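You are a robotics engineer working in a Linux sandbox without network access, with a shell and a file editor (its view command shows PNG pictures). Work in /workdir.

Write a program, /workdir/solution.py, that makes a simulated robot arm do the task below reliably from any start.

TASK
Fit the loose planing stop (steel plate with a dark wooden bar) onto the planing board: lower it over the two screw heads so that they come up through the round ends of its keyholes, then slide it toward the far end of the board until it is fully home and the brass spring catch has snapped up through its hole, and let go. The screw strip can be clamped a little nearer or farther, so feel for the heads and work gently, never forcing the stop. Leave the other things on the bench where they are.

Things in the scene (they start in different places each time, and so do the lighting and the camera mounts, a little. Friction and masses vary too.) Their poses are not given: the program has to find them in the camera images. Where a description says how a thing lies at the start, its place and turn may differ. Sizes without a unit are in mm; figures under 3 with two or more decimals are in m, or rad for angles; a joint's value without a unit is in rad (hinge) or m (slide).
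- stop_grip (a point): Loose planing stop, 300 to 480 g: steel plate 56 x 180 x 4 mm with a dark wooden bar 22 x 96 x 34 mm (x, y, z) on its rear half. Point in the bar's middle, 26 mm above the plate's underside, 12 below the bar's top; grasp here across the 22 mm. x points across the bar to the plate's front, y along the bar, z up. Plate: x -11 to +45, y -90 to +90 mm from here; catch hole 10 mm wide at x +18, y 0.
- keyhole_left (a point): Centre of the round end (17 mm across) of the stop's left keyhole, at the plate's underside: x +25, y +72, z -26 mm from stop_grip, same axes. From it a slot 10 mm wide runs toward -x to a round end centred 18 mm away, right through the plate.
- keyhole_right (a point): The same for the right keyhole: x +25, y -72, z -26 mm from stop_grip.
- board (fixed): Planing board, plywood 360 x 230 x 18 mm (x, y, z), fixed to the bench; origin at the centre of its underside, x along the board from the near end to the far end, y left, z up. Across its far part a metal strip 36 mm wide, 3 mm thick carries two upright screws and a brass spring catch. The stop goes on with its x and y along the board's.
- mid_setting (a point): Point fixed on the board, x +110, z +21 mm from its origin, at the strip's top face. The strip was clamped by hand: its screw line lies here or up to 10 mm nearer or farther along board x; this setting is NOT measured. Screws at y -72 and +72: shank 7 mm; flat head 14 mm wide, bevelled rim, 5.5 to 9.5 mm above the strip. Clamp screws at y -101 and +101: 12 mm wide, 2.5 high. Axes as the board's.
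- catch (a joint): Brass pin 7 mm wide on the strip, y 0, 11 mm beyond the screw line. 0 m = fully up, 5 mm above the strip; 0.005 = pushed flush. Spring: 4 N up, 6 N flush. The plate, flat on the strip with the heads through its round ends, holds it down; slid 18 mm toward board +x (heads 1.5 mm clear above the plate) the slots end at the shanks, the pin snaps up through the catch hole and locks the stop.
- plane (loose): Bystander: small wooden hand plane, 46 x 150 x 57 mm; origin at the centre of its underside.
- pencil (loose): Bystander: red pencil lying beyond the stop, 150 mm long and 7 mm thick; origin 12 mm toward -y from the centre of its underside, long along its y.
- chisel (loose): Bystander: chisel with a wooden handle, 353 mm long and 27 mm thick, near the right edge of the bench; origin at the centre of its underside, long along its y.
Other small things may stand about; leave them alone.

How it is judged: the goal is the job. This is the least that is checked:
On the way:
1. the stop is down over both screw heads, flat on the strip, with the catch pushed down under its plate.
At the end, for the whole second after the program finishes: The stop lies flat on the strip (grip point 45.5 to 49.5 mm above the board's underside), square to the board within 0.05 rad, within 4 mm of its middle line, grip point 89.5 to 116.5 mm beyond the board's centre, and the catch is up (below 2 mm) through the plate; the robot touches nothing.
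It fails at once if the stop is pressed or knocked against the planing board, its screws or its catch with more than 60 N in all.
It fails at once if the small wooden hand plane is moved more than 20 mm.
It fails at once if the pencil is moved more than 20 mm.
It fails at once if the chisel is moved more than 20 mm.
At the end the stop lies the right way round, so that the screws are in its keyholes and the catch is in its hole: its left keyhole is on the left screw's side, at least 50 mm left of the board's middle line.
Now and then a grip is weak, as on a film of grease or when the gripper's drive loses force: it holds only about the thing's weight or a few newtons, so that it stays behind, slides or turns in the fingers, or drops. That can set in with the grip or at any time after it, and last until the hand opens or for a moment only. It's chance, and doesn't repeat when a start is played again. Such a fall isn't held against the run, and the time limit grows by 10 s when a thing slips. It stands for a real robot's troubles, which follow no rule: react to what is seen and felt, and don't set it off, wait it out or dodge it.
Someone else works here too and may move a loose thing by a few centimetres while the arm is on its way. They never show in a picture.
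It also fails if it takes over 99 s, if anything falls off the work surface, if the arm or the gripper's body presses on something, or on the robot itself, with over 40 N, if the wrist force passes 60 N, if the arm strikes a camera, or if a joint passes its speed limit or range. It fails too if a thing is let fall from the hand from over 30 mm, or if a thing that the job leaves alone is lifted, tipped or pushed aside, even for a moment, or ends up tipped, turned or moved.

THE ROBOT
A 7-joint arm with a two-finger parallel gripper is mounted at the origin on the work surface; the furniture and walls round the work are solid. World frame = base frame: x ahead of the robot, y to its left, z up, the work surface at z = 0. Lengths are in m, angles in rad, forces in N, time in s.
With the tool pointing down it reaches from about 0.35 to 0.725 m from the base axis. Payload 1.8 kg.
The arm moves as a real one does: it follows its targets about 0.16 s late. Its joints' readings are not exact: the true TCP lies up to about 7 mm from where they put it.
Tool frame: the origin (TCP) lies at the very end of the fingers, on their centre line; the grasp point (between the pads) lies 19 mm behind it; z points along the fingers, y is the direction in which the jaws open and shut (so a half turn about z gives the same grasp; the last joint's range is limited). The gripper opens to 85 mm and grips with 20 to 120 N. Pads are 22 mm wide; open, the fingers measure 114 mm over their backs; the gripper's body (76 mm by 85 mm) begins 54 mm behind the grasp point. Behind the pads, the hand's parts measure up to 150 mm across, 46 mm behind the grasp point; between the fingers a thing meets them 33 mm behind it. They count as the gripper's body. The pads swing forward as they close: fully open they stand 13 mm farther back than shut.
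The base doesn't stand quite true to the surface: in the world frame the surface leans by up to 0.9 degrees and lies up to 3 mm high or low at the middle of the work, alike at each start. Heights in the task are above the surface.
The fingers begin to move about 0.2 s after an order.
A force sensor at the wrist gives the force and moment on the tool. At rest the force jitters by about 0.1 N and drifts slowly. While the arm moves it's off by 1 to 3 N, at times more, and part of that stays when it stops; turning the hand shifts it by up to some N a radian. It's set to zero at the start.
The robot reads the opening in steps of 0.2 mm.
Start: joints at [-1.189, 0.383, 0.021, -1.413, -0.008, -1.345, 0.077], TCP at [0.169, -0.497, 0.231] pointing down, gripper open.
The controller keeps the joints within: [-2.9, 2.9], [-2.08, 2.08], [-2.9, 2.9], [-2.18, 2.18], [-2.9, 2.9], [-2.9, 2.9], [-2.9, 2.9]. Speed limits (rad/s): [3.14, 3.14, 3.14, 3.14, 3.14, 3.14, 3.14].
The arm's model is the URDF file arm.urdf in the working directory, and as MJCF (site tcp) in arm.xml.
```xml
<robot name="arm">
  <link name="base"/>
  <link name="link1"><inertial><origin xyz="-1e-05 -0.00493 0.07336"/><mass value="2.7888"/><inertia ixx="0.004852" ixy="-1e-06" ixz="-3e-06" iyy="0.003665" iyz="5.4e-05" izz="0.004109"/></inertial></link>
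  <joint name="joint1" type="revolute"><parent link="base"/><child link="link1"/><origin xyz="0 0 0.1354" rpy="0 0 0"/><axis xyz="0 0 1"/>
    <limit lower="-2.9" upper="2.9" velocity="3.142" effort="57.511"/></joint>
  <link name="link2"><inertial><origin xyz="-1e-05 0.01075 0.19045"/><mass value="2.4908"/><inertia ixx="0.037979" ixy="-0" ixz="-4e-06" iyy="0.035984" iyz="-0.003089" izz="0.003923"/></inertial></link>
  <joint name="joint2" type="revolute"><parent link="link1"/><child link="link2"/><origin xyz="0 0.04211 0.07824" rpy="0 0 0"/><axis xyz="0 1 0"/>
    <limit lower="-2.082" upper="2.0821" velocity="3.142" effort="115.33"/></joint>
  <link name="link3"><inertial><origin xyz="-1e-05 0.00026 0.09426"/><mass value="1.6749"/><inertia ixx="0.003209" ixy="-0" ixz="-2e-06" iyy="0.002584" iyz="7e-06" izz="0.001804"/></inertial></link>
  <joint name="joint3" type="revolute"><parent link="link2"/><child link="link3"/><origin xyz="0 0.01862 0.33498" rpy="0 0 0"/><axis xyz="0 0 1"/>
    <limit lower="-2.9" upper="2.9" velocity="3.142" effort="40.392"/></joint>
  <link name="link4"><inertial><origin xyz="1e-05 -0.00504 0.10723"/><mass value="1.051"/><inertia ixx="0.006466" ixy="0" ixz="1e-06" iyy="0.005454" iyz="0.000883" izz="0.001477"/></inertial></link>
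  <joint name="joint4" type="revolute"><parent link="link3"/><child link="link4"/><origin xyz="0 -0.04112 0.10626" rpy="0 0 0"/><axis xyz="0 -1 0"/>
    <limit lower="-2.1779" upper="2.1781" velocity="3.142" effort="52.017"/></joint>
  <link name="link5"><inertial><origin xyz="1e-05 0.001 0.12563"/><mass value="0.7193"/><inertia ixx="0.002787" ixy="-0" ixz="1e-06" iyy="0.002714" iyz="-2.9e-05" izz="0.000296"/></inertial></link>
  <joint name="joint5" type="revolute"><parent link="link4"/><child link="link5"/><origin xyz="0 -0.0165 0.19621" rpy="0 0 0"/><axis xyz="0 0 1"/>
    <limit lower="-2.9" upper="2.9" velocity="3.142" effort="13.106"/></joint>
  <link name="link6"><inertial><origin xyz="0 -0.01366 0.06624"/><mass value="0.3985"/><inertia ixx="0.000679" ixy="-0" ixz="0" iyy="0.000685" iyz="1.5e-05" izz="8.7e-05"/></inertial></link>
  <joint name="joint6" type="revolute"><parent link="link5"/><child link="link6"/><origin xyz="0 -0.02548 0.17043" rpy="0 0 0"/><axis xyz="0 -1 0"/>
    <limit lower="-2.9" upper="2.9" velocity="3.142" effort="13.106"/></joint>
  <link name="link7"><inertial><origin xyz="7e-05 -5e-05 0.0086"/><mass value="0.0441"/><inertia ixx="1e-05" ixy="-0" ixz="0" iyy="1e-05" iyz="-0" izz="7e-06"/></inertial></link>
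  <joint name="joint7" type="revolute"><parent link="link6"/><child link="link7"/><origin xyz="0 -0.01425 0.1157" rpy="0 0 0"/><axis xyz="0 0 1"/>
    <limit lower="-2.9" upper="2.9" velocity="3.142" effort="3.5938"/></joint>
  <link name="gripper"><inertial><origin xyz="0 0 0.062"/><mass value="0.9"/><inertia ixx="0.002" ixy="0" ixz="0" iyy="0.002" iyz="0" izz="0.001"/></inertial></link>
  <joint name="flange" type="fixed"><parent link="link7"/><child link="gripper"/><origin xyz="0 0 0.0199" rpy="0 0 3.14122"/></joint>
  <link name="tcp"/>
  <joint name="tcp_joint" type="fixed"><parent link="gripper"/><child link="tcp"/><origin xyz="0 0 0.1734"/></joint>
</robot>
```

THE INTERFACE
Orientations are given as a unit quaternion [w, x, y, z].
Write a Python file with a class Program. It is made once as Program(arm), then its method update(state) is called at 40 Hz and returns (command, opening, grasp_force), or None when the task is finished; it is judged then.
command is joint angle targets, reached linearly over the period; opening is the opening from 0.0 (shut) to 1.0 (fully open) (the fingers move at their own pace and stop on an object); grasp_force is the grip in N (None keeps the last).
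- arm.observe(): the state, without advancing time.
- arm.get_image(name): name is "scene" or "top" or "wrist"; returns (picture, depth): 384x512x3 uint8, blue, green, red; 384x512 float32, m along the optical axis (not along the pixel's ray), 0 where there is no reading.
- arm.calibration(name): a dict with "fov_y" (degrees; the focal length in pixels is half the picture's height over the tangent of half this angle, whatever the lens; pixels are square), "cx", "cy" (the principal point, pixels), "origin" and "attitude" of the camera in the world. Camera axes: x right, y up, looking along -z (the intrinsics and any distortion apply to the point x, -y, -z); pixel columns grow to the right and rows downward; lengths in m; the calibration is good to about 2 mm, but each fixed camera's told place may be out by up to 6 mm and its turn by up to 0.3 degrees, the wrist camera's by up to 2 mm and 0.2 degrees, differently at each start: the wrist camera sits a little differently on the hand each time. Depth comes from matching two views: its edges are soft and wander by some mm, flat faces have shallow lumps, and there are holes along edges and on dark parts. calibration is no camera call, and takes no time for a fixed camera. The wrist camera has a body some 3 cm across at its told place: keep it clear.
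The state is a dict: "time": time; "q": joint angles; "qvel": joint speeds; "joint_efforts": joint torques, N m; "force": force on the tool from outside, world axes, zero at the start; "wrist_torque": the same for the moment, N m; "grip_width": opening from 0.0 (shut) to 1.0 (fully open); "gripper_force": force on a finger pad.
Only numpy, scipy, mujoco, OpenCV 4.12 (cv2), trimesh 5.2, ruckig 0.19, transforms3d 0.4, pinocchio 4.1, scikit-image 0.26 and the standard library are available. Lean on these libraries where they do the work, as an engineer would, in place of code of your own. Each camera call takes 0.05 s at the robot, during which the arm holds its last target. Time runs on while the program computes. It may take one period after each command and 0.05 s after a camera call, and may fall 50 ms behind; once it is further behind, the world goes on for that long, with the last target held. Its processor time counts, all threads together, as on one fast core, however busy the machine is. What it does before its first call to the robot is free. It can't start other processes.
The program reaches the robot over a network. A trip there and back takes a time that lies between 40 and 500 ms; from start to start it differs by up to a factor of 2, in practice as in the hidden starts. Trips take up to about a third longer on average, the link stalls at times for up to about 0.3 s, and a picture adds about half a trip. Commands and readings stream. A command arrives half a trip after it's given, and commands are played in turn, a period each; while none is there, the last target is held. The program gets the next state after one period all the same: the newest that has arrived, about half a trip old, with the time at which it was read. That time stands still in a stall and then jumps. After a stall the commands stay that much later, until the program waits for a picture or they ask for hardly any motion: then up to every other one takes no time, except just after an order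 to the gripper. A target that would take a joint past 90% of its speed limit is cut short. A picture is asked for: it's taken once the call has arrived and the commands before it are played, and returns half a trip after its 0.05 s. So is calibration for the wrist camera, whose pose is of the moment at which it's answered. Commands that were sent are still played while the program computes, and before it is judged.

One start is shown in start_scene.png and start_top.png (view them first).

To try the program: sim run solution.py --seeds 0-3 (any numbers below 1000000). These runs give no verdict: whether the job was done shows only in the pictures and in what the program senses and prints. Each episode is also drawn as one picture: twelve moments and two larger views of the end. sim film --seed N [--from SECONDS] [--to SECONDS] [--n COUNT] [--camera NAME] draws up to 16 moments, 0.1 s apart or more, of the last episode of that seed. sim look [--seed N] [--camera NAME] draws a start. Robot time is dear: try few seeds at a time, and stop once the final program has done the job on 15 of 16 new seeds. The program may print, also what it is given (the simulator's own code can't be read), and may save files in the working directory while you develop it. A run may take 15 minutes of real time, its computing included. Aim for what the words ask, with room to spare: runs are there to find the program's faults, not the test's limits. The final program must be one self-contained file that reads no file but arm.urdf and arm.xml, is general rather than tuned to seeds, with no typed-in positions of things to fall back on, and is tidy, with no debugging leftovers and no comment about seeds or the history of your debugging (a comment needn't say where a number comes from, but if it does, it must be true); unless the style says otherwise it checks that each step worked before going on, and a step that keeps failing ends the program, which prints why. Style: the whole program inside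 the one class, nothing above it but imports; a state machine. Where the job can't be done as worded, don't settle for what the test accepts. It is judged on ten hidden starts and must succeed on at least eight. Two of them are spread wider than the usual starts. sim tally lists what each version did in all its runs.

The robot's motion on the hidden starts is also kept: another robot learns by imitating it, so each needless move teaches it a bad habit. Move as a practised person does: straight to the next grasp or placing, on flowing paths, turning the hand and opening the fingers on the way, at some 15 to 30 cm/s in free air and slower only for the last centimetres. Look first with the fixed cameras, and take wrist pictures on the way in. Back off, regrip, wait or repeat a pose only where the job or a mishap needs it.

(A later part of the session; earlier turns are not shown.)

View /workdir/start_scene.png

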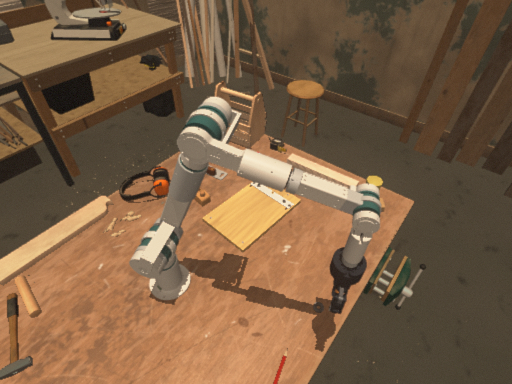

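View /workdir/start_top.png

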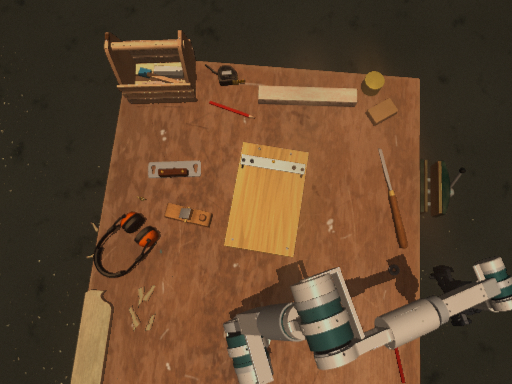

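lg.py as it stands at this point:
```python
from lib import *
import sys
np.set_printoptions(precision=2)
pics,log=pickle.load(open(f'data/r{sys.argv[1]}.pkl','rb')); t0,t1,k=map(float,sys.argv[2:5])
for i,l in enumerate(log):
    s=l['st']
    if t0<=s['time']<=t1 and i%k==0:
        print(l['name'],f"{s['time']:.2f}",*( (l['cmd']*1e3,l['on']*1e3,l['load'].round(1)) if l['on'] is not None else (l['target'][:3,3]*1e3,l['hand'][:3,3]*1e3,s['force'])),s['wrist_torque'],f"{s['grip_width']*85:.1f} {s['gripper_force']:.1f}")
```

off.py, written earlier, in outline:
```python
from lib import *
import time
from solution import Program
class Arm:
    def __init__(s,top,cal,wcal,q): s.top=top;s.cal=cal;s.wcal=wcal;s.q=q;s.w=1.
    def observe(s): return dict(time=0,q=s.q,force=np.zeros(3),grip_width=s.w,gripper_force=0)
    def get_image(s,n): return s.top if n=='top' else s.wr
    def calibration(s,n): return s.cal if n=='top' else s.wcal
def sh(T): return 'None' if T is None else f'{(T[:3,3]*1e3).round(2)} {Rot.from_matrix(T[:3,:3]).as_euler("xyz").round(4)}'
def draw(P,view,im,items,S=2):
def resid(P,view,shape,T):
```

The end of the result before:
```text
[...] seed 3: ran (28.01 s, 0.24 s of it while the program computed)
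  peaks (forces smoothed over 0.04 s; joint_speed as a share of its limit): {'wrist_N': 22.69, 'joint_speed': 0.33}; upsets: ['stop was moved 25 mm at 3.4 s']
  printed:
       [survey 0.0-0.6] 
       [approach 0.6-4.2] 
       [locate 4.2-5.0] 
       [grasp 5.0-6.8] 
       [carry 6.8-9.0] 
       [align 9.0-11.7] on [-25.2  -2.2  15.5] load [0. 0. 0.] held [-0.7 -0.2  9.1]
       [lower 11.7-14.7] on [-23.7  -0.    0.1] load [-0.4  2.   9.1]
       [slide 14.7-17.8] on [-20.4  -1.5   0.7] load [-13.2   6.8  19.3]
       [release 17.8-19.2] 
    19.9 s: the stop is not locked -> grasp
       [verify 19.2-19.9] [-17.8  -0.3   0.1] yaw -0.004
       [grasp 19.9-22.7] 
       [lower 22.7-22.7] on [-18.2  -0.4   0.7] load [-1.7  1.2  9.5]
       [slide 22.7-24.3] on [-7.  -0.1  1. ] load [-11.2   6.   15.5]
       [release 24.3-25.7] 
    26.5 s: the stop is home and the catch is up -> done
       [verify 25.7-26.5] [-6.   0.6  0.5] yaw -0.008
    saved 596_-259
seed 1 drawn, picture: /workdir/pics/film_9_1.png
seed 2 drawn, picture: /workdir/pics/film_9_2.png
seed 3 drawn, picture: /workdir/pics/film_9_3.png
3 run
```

```bash
cd /workdir; python lg.py 576_-107 11 20.5 8; echo; python lg.py 596_-259 11.3 18.5 8; echo;  python lg.py 572_-139 10.5 16.5 8; cat > v.py <<'E'
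from off import *
import sys
out=[]
for f in sys.argv[2:]:
    pics,log=pickle.load(open(f'data/r{f}.pkl','rb'))
    A=Arm(None,None,None,pics[0]['q']); P=Program(A)
    for d in pics[1:]:
        if d['name'] not in sys.argv[1]: continue
        A.wr=(d['im'],d['z']); A.q=d['q']; A.w=d['w']; P.lens=d['lens']; P.mount=d['mount']; P.held=d['held']; P.strip=d['strip']; P.stop=d['stop']
        v=P._wrist_view(); valid=v.valid.copy(); items=[]
        if d['name']=='align':
            T=P._find_held_stop(v); ok=P._measure_strip(v); v.valid=valid
            print(f,'held',sh(np.linalg.inv(T)@P.hand),resid(P,v,P.stop_shape,T),'\n   strip',ok,sh(P.strip),resid(P,v,P.strip_shape,P.strip)); items=[(P.stop_shape,T),(P.strip_shape,P.strip)]
        elif d['name']=='verify':
            T=P._fit(v,P.stop_shape,P.stop); items=[(P.stop_shape,T),(P.strip_shape,P.strip)]; print(f,'verify',sh(np.linalg.inv(P.strip)@T),resid(P,v,P.stop_shape,T))
        else:
            T=P._find_stop(v); items=[(P.stop_shape,T)]; print(f,d['name'],sh(T))
        out.append(draw(P,v,d['im'],items)[:680,150:900])
while len(out)%3: out.append(out[0]*0)
cv2.imwrite('pics/a.png',np.vstack([np.hstack(out[i:i+3]) for i in range(0,len(out),3)]))
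E
python v.py align,verify 576_-107 596_-259 572_-139
```

View /workdir/pics/a.png

```text
align 11.03 [-25.03  -0.01  16.68] [-35.28   2.18  29.28] [-0.2  0.1  1.3] [-0.01  0.04  0.05] 21.2 43.5
align 11.22 [-25.01  -0.    14.49] [-27.31   0.16  17.45] [ 0.1  0.2 -0.7] [-0.01  0.05  0.05] 21.2 43.5
align 11.43 [-25.    0.   13.5] [-25.6   -0.05  16.1 ] [ 0.3  0.1 -0.2] [-0.01  0.02  0.04] 21.2 43.5
lower 11.63 [-25.     0.    13.26] [-24.39  -0.06  15.78] [0. 0. 0.] [-0.02  0.04  0.04] 21.2 43.5
lower 11.83 [-25.    -0.    11.64] [-23.77  -0.26  14.59] [ 0.2 -0.  -0.2] [0.01 0.07 0.06] 21.2 43.5
lower 12.03 [-25.     0.    11.01] [-23.69  -0.7   14.24] [ 0.3 -0.4 -0. ] [0.01 0.07 0.05] 21.2 43.5
lower 12.23 [-25.    -0.     9.85] [-24.31  -0.4   12.46] [0.1 0.2 0. ] [0.   0.08 0.05] 21.2 43.5
lower 12.43 [-25.    0.    8.4] [-24.78  -0.24  11.33] [ 0.2 -0.2  0.1] [0.01 0.08 0.07] 21.2 43.5
lower 12.63 [-25.     0.     7.31] [-24.92  -0.16  10.19] [0.3 0.1 0.3] [-0.    0.07  0.06] 21.2 43.5
lower 12.83 [-25.    0.    5.9] [-25.04  -0.13   8.72] [0.  0.1 0.2] [0.01 0.08 0.05] 21.2 43.5
lower 13.04 [-25.    -0.     4.71] [-24.9    0.36   7.54] [0.1 0.2 0.8] [0.06 0.11 0.04] 21.2 43.6
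lower 13.23 [-25.     0.     3.31] [-24.82   0.72   6.13] [0.  0.4 0.3] [0.06 0.11 0.03] 21.2 43.6
lower 13.43 [-25.     0.     2.06] [-24.59   0.92   4.97] [0.1 0.4 0.3] [0.08 0.13 0.06] 21.2 43.7
lower 13.63 [-25.    -0.     1.31] [-24.37   0.87   4.43] [-1.2  0.8  4.1] [0.15 0.27 0.02] 21.2 44.1
lower 13.83 [-25.    -0.     0.08] [-24.29   0.85   2.88] [-1.   0.8  4.4] [0.16 0.23 0.06] 21.2 44.2
lower 14.03 [-25.     0.    -1.13] [-24.05   0.59   1.82] [-0.8  0.7  4.6] [0.13 0.11 0.07] 21.2 44.2
lower 14.23 [-25.     0.    -1.84] [-24.02   0.39   0.75] [0.1 0.6 5.7] [ 0.23 -0.02  0.07] 21.2 44.3
lower 14.43 [-25.     0.    -1.99] [-24.04   0.13  -0.05] [-0.2  1.5  7.3] [ 0.25 -0.04  0.1 ] 21.2 44.6
slide 14.64 [-22.9    0.02  -2.02] [-23.89  -0.21  -0.09] [-0.9  2.1 11.3] [0.34 0.11 0.11] 21.2 45.1
slide 14.83 [-20.1    0.07  -2.  ] [-23.88  -0.23  -0.1 ] [-0.9  2.  12.7] [0.37 0.12 0.1 ] 21.2 45.3
slide 15.03 [-17.3    0.18  -1.95] [-22.93  -1.28  -0.09] [-1.7  1.2 13.5] [0.34 0.29 0.09] 21.2 45.4
slide 15.22 [-14.54   0.53  -1.91] [-21.28  -1.74  -0.06] [-3.6  1.4 13.2] [0.3  0.74 0.04] 21.2 45.5
slide 15.43 [-12.76   0.83  -1.84] [-20.22  -1.43  -0.05] [-6.7  2.9 16.1] [0.36 1.25 0.05] 21.2 45.8
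slide 15.62 [-12.13   1.11  -1.7 ] [-19.93  -1.38   0.07] [-10.6   5.   19. ] [0.43 1.82 0.05] 21.2 46.2
slide 15.83 [-11.9    1.39  -1.53] [-19.82  -1.38   0.21] [-12.4   6.4  20.2] [0.61 2.11 0.05] 21.2 46.4
slide 16.03 [-11.8    1.67  -1.33] [-19.77  -1.38   0.28] [-13.5   6.9  20.9] [0.6  2.26 0.04] 21.2 46.4
slide 16.23 [-11.77   1.95  -1.14] [-19.76  -1.4    0.3 ] [-13.4   6.7  20.4] [0.61 2.28 0.06] 21.2 46.4
slide 16.43 [-11.76   2.23  -0.96] [-19.75  -1.4    0.32] [-13.3   6.4  19.9] [0.56 2.24 0.06] 21.2 46.3
slide 16.64 [-11.76   2.51  -0.79] [-19.75  -1.41   0.33] [-13.1   6.1  19.5] [0.54 2.21 0.05] 21.2 46.2
slide 16.83 [-11.75   2.79  -0.62] [-19.75  -1.39   0.33] [-13.    6.   19.3] [0.55 2.18 0.06] 21.2 46.2
slide 17.03 [-11.75   3.07  -0.46] [-19.75  -1.42   0.34] [-12.7   5.8  19.3] [0.54 2.14 0.08] 21.2 46.2
slide 17.23 [-11.74   3.35  -0.29] [-19.74  -1.42   0.35] [-12.7   5.8  19.1] [0.55 2.14 0.09] 21.2 46.2
slide 17.43 [-11.74   3.64  -0.13] [-19.75  -1.43   0.36] [-12.6   5.8  19. ] [0.55 2.14 0.1 ] 21.2 46.1
slide 17.63 [-11.73   3.92   0.03] [-19.72  -1.38   0.35] [-12.4   5.7  19. ] [0.52 2.09 0.1 ] 21.2 46.1
slide 17.82 [-11.72   4.     0.19] [-19.72  -1.4    0.36] [-12.3   5.7  18.9] [0.53 2.09 0.1 ] 21.2 46.1
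slide 18.03 [-11.71   4.     0.35] [-19.72  -1.38   0.35] [-12.2   5.6  18.8] [0.53 2.05 0.12] 21.2 46.1
slide 18.23 [-11.71   4.     0.5 ] [-19.73  -1.39   0.36] [-12.    5.5  18.6] [0.53 2.02 0.13] 21.2 46.1
slide 18.43 [-11.71   4.     0.65] [-19.73  -1.38   0.35] [-11.7   5.3  18.6] [0.52 1.97 0.12] 21.2 46.1
slide 18.62 [-11.71   4.     0.8 ] [-19.72  -1.38   0.36] [-11.4   5.2  18.3] [0.52 1.93 0.13] 21.2 46.1
slide 18.84 [-11.71   4.     0.95] [-19.73  -1.37   0.37] [-11.3   5.1  18.2] [0.52 1.87 0.12] 21.2 46.0
slide 19.03 [-11.71   4.     1.09] [-19.74  -1.39   0.38] [-11.    4.9  18. ] [0.51 1.83 0.12] 21.2 46.0
slide 19.23 [-11.71   4.     1.23] [-19.72  -1.37   0.37] [-10.8   4.8  17.8] [0.49 1.79 0.12] 21.2 46.0
slide 19.43 [-11.71   4.     1.36] [-19.74  -1.4    0.38] [-10.5   4.8  17.7] [0.5  1.73 0.12] 21.2 45.9
slide 19.63 [-11.71   4.     1.5 ] [-19.74  -1.38   0.37] [-10.3   4.6  17.5] [0.48 1.69 0.1 ] 21.2 45.9
slide 19.83 [-11.71   4.     1.63] [-19.74  -1.37   0.38] [-10.2   4.5  17.5] [0.48 1.67 0.12] 21.2 45.9
release 20.03 [-15.24   1.64   1.09] [-19.73  -1.36   0.39] [-10.4   4.6  17.1] [0.45 1.72 0.11] 21.2 45.9
release 20.23 [-19.72  -1.35   0.4 ] [-19.73  -1.35   0.4 ] [-10.2   4.6  16.9] [0.44 1.71 0.1 ] 21.2 45.9
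release 20.43 [-19.73  -1.36   0.68] [-16.38  -0.04  -0.45] [-0.3  0.8  3.8] [0.13 0.   0.03] 34.4 0.0

align 11.38 [-25.   -0.   13.5] [-25.79   2.25  15.42] [-0.   0.8 -0.9] [-0.01  0.05  0.01] 21.2 43.0
align 11.56 [-25.   -0.   13.5] [-25.7   -0.72  16.3 ] [ 0.   0.5 -0.4] [-0.    0.05  0.01] 21.2 43.0
lower 11.78 [-25.    -0.    12.38] [-24.52  -0.91  14.84] [-0.   0.8 -0.2] [0.04 0.06 0.02] 21.2 43.0
lower 11.97 [-25.    -0.    11.33] [-24.14  -1.2   14.54] [ 0.2  0.8 -0.2] [-0.    0.06  0.03] 21.2 43.0
lower 12.18 [-25.    -0.    10.84] [-24.6   -2.14  13.9 ] [-0.1  0.3  0.4] [-0.07  0.07  0.01] 21.2 43.0
lower 12.38 [-25.    -0.     9.18] [-24.68  -0.15  11.89] [-0.   0.6  0.1] [-0.02  0.06  0.02] 21.2 43.0
lower 12.57 [-25.    -0.     8.08] [-24.89  -0.11  11.16] [-0.1  0.5  0.2] [-0.02  0.08  0.  ] 21.2 43.0
lower 12.78 [-25.  -0.   7.] [-24.97  -0.04   9.76] [-0.1  0.5  0. ] [0.   0.06 0.01] 21.2 43.0
lower 12.97 [-25.    -0.     5.63] [-24.93   0.24   8.57] [0.  0.7 0.1] [-0.02  0.09 -0.01] 21.2 43.0
lower 13.18 [-25.    -0.     4.64] [-24.64   0.94   7.5 ] [-0.4  1.1  0.7] [0.05 0.11 0.02] 21.2 43.1
lower 13.38 [-25.    -0.     3.16] [-24.7    1.15   5.99] [-0.4  0.9  0.5] [0.09 0.12 0.  ] 21.2 43.1
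lower 13.57 [-25.   -0.    2.1] [-24.61   1.14   5.26] [-0.8  1.3  1. ] [ 0.13  0.2  -0.02] 21.2 43.2
lower 13.77 [-25.    -0.     1.55] [-24.38   1.13   4.74] [-2.3  1.8  4.8] [ 0.24  0.35 -0.07] 21.2 43.6
lower 13.97 [-25.    -0.     0.31] [-24.24   1.11   3.11] [-2.3  2.1  5.2] [ 0.25  0.34 -0.07] 21.2 43.7
lower 14.18 [-25.    -0.    -0.87] [-23.9   0.9   2.1] [-1.9  1.7  5. ] [0.17 0.13 0.  ] 21.2 43.6
lower 14.38 [-25.    -0.    -1.72] [-23.61   0.25   1.38] [-0.   1.4  5.3] [ 0.19 -0.12  0.04] 21.2 43.7
lower 14.57 [-25.    -0.    -1.95] [-23.66   0.06   0.16] [-0.1  1.6  6.1] [ 0.26 -0.15  0.05] 21.2 44.0
slide 14.78 [-23.95   0.    -2.  ] [-23.68  -0.03   0.12] [-0.3  2.1 10.1] [ 0.36 -0.15  0.07] 21.2 44.5
slide 14.97 [-21.15   0.01  -2.  ] [-23.68  -0.02   0.1 ] [-0.3  2.2 11.2] [ 0.39 -0.17  0.07] 21.2 44.5
slide 15.17 [-18.35   0.01  -1.98] [-23.69  -0.03   0.08] [-0.2  2.3 12.8] [ 0.4  -0.18  0.08] 21.2 44.8
slide 15.38 [-15.55   0.2   -1.95] [-22.12  -1.59   0.13] [-2.1  1.6 12.2] [ 0.45  0.31 -0.  ] 21.2 44.7
slide 15.57 [-13.59   0.52  -1.9 ] [-21.    -1.56   0.21] [-5.3  3.2 14. ] [ 0.63  0.84 -0.02] 21.2 45.0
slide 15.78 [-12.91   0.82  -1.8 ] [-20.66  -1.47   0.38] [-9.5  5.3 17.8] [ 0.85  1.6  -0.03] 21.2 45.5
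slide 15.97 [-12.59   1.11  -1.63] [-20.48  -1.45   0.52] [-12.9   6.9  20.4] [ 1.05  2.09 -0.03] 21.2 45.8
slide 16.16 [-12.45   1.4   -1.43] [-20.41  -1.46   0.59] [-14.1   7.4  20.6] [ 1.15  2.21 -0.04] 21.2 45.8
slide 16.38 [-12.39   1.7   -1.24] [-20.38  -1.47   0.65] [-14.    7.3  20.5] [ 1.18  2.24 -0.03] 21.2 45.8
slide 16.57 [-12.38   1.99  -1.06] [-20.37  -1.47   0.67] [-14.    7.1  19.9] [ 1.17  2.22 -0.03] 21.2 45.7
slide 16.77 [-12.38   2.28  -0.89] [-20.39  -1.48   0.67] [-13.7   7.   19.6] [ 1.13  2.18 -0.04] 21.2 45.7
slide 16.97 [-12.38   2.58  -0.72] [-20.37  -1.49   0.69] [-13.5   7.   19.5] [ 1.12  2.16 -0.05] 21.2 45.7
slide 17.17 [-12.37   2.87  -0.55] [-20.39  -1.48   0.67] [-13.4   6.9  19.4] [ 1.11  2.15 -0.04] 21.2 45.7
slide 17.38 [-12.37   3.16  -0.38] [-20.38  -1.45   0.67] [-13.3   6.9  19.4] [ 1.13  2.14 -0.03] 21.2 45.7
slide 17.57 [-12.37   3.46  -0.21] [-20.38  -1.46   0.68] [-13.4   6.8  19.3] [ 1.11  2.12 -0.03] 21.2 45.7
release 17.78 [-12.38   3.71  -0.07] [-20.39  -1.47   0.67] [-13.2   6.8  19.3] [ 1.11  2.1  -0.04] 21.2 45.7
release 17.98 [-16.9    0.79   0.35] [-20.39  -1.48   0.67] [-13.2   6.9  19.3] [ 1.1   2.09 -0.04] 21.2 45.7
release 18.18 [-20.39  -1.47   0.67] [-20.39  -1.46   0.67] [-13.2   6.7  19.3] [ 1.11  2.08 -0.04] 21.2 45.7
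release 18.38 [-20.39  -1.48   0.95] [-17.39  -0.93  -1.12] [-1.6  2.6  5.8] [ 0.04 -0.03  0.01] 35.7 0.0

align 10.53 [-25.01  -0.02  16.42] [-27.4   -1.61  20.26] [ 0.1 -1.2 -0.3] [-0.09  0.02  0.01] 21.2 42.3
align 10.73 [-25.   -0.   13.5] [-25.94   2.11  15.88] [ 0.4  0.3 -0.3] [ 0.05  0.   -0.  ] 21.2 42.3
align 10.93 [-25.    0.   13.5] [-25.07   1.8   16.17] [-0.1 -0.3  0.2] [0.02 0.06 0.  ] 21.2 42.3
lower 11.14 [-25.    0.   12.1] [-23.77  -0.27  14.75] [-0.6  0.1 -0.1] [-0.03  0.02 -0.01] 21.2 42.3
lower 11.34 [-25.     0.    11.16] [-23.53  -1.83  14.38] [-0.5  0.1 -0. ] [0.01 0.02 0.01] 21.2 42.3
lower 11.53 [-25.     0.    10.17] [-23.96  -2.06  12.82] [-0.2  0.  -0.2] [0.02 0.03 0.  ] 21.2 42.3
lower 11.73 [-25.     0.     8.57] [-24.63  -0.84  11.43] [-0.2  0.1 -0.3] [0.   0.03 0.01] 21.2 42.3
lower 11.93 [-25.     0.     7.37] [-24.85  -0.07  10.22] [-0.   0.1 -0. ] [-0.    0.01  0.02] 21.2 42.3
lower 12.13 [-25.     0.     5.94] [-24.98   0.12   8.7 ] [-0.1  0.2 -0.4] [-0.    0.03  0.  ] 21.2 42.3
lower 12.33 [-25.     0.     4.57] [-25.04   0.36   7.39] [-0.1  0.2 -0.2] [0.02 0.03 0.01] 21.2 42.3
lower 12.54 [-25.    -0.     3.18] [-25.07   0.32   5.93] [-0.2  0.1 -0.2] [0.05 0.05 0.02] 21.2 42.3
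lower 12.73 [-25.    0.    1.9] [-24.9    0.38   4.95] [-0.7  0.   1.3] [0.08 0.08 0.01] 21.2 42.6
lower 12.93 [-25.     0.     1.16] [-24.2    0.83   4.24] [-1.4  0.3  3.9] [ 0.04  0.   -0.01] 21.2 42.8
lower 13.12 [-25.     0.    -0.11] [-24.17   0.84   2.77] [-0.4  0.3  4.3] [ 0.01 -0.08  0.  ] 21.4 42.9
lower 13.34 [-25.    -0.    -1.39] [-24.16   0.68   1.47] [-0.6  0.6  4.8] [ 0.02 -0.07  0.03] 21.4 43.0
lower 13.54 [-25.   -0.   -1.9] [-24.15   0.66   0.15] [-0.8  0.4  5.4] [ 0.05 -0.1   0.02] 21.4 43.0
lower 13.73 [-25.    -0.    -1.99] [-24.16   0.68  -0.  ] [-0.9  0.3  9.4] [ 0.09 -0.1   0.06] 21.4 43.6
slide 13.94 [-22.2   -0.14  -2.  ] [-24.17   0.69  -0.02] [-0.9  0.7 10.9] [ 0.14 -0.1   0.06] 21.4 43.8
slide 14.13 [-19.4   -0.27  -1.99] [-24.19   0.68  -0.05] [-0.9  0.8 12.4] [ 0.16 -0.12  0.06] 21.4 44.1
slide 14.33 [-16.6   -0.37  -1.96] [-21.53   0.31  -0.01] [-2.2  0.7 11.2] [0.13 0.16 0.01] 21.4 43.9
slide 14.53 [-13.8   -0.4   -1.97] [-18.64   0.09  -0.02] [-2.3  0.  10.5] [0.14 0.17 0.02] 21.4 43.8
slide 14.73 [-11.    -0.4   -1.97] [-15.74  -0.06   0.  ] [-2.   0.4 10.6] [0.15 0.19 0.03] 21.4 43.8
slide 14.94 [-8.2  -0.38 -1.98] [-12.85  -0.14   0.  ] [-2.2 -0.  10.5] [0.16 0.23 0.03] 21.4 43.8
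slide 15.14 [-5.4  -0.35 -2.01] [-8.3  -0.11  0.06] [-0.3  0.   8.9] [0.12 0.01 0.02] 21.4 43.6
slide 15.33 [-2.66 -0.33 -2.03] [-7.72 -0.11 -0.01] [-2.6  0.2 11.4] [ 0.23  0.43 -0.01] 21.4 43.8
slide 15.53 [-1.69 -0.39 -2.  ] [-6.07  0.65 -0.01] [-5.   0.9 13.2] [ 0.28  0.76 -0.  ] 21.4 44.2
slide 15.73 [-1.53 -0.52 -1.9 ] [-6.01  0.72  0.07] [-9.8  0.8 17.7] [0.47 1.56 0.01] 21.4 44.8
release 15.93 [-4.52  0.29 -0.58] [-5.97  0.72  0.13] [-12.3   0.9  19.5] [0.55 1.87 0.01] 21.4 44.9
release 16.13 [-5.99  0.7   0.08] [-5.98  0.72  0.13] [-12.6   0.7  19.8] [0.55 1.87 0.01] 21.4 45.0
release 16.34 [-5.99  0.69  0.75] [-4.24  0.14 -1.5 ] [0.6 0.1 2.6] [-0.04 -0.01  0.01] 42.0 0.0
576_-107 held [ 0.74 -0.44  9.41] [ 3.1409 -0.001   1.5749] +x -0.08(49) -x -0.01(15) +y 0.00(21) rms 0.25 n 129 
   strip True [ 576.21 -107.18   25.46] [-0.0046  0.008   0.2551] +x -0.30(63) -x -1.34(58) +y -0.10(17) rms 0.54 n 158
576_-107 verify [-17.91  -0.29   0.13] [-0.0005 -0.098  -0.0034] +x -0.05(83) -x -0.28(21) +y -0.08(5) -y -0.11(4) rms 0.17 n 113
576_-107 verify [-6.17  0.53  0.56] [-0.0005  0.001  -0.0046] +x -0.09(83) -x -0.23(23) +y -0.25(6) -y -0.50(6) rms 0.18 n 146
596_-259 held [-0.67 -0.23  9.1 ] [-3.1382  0.0029  1.5755] +x -0.04(49) -x 0.12(15) +y 0.06(21) rms 0.28 n 129 
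   strip True [ 596.37 -259.41   25.28] [-0.0078  0.0099  0.0387] +x -0.55(62) -x -0.72(65) +y 0.06(17) rms 0.44 n 164
596_-259 verify [-17.81  -0.25   0.08] [-0.0003 -0.0968 -0.004 ] +x -0.04(82) -x -0.09(21) +y 0.31(4) -y 0.45(4) rms 0.35 n 111
596_-259 verify [-6.03  0.56  0.47] [-0.0012 -0.0005 -0.0079] +x -0.01(83) -x 0.05(23) +y 0.33(7) -y 0.14(7) rms 0.27 n 151
572_-139 held [-1.13 -2.16  8.38] [-3.1389  0.002   1.5704] +x -0.02(49) -x 0.08(15) +y 0.01(21) rms 0.16 n 129 
   strip True [ 572.99 -139.31   24.05] [-0.0073  0.0035 -0.2675] +x -0.61(61) -x -0.54(62) +y 0.10(17) rms 0.26 n 160
572_-139 verify [-5.86  0.18  0.18] [-0.0007  0.0006  0.0013] +x 0.02(83) -x 0.12(22) +y 0.45(7) -y 0.20(7) rms 0.24 n 150
```

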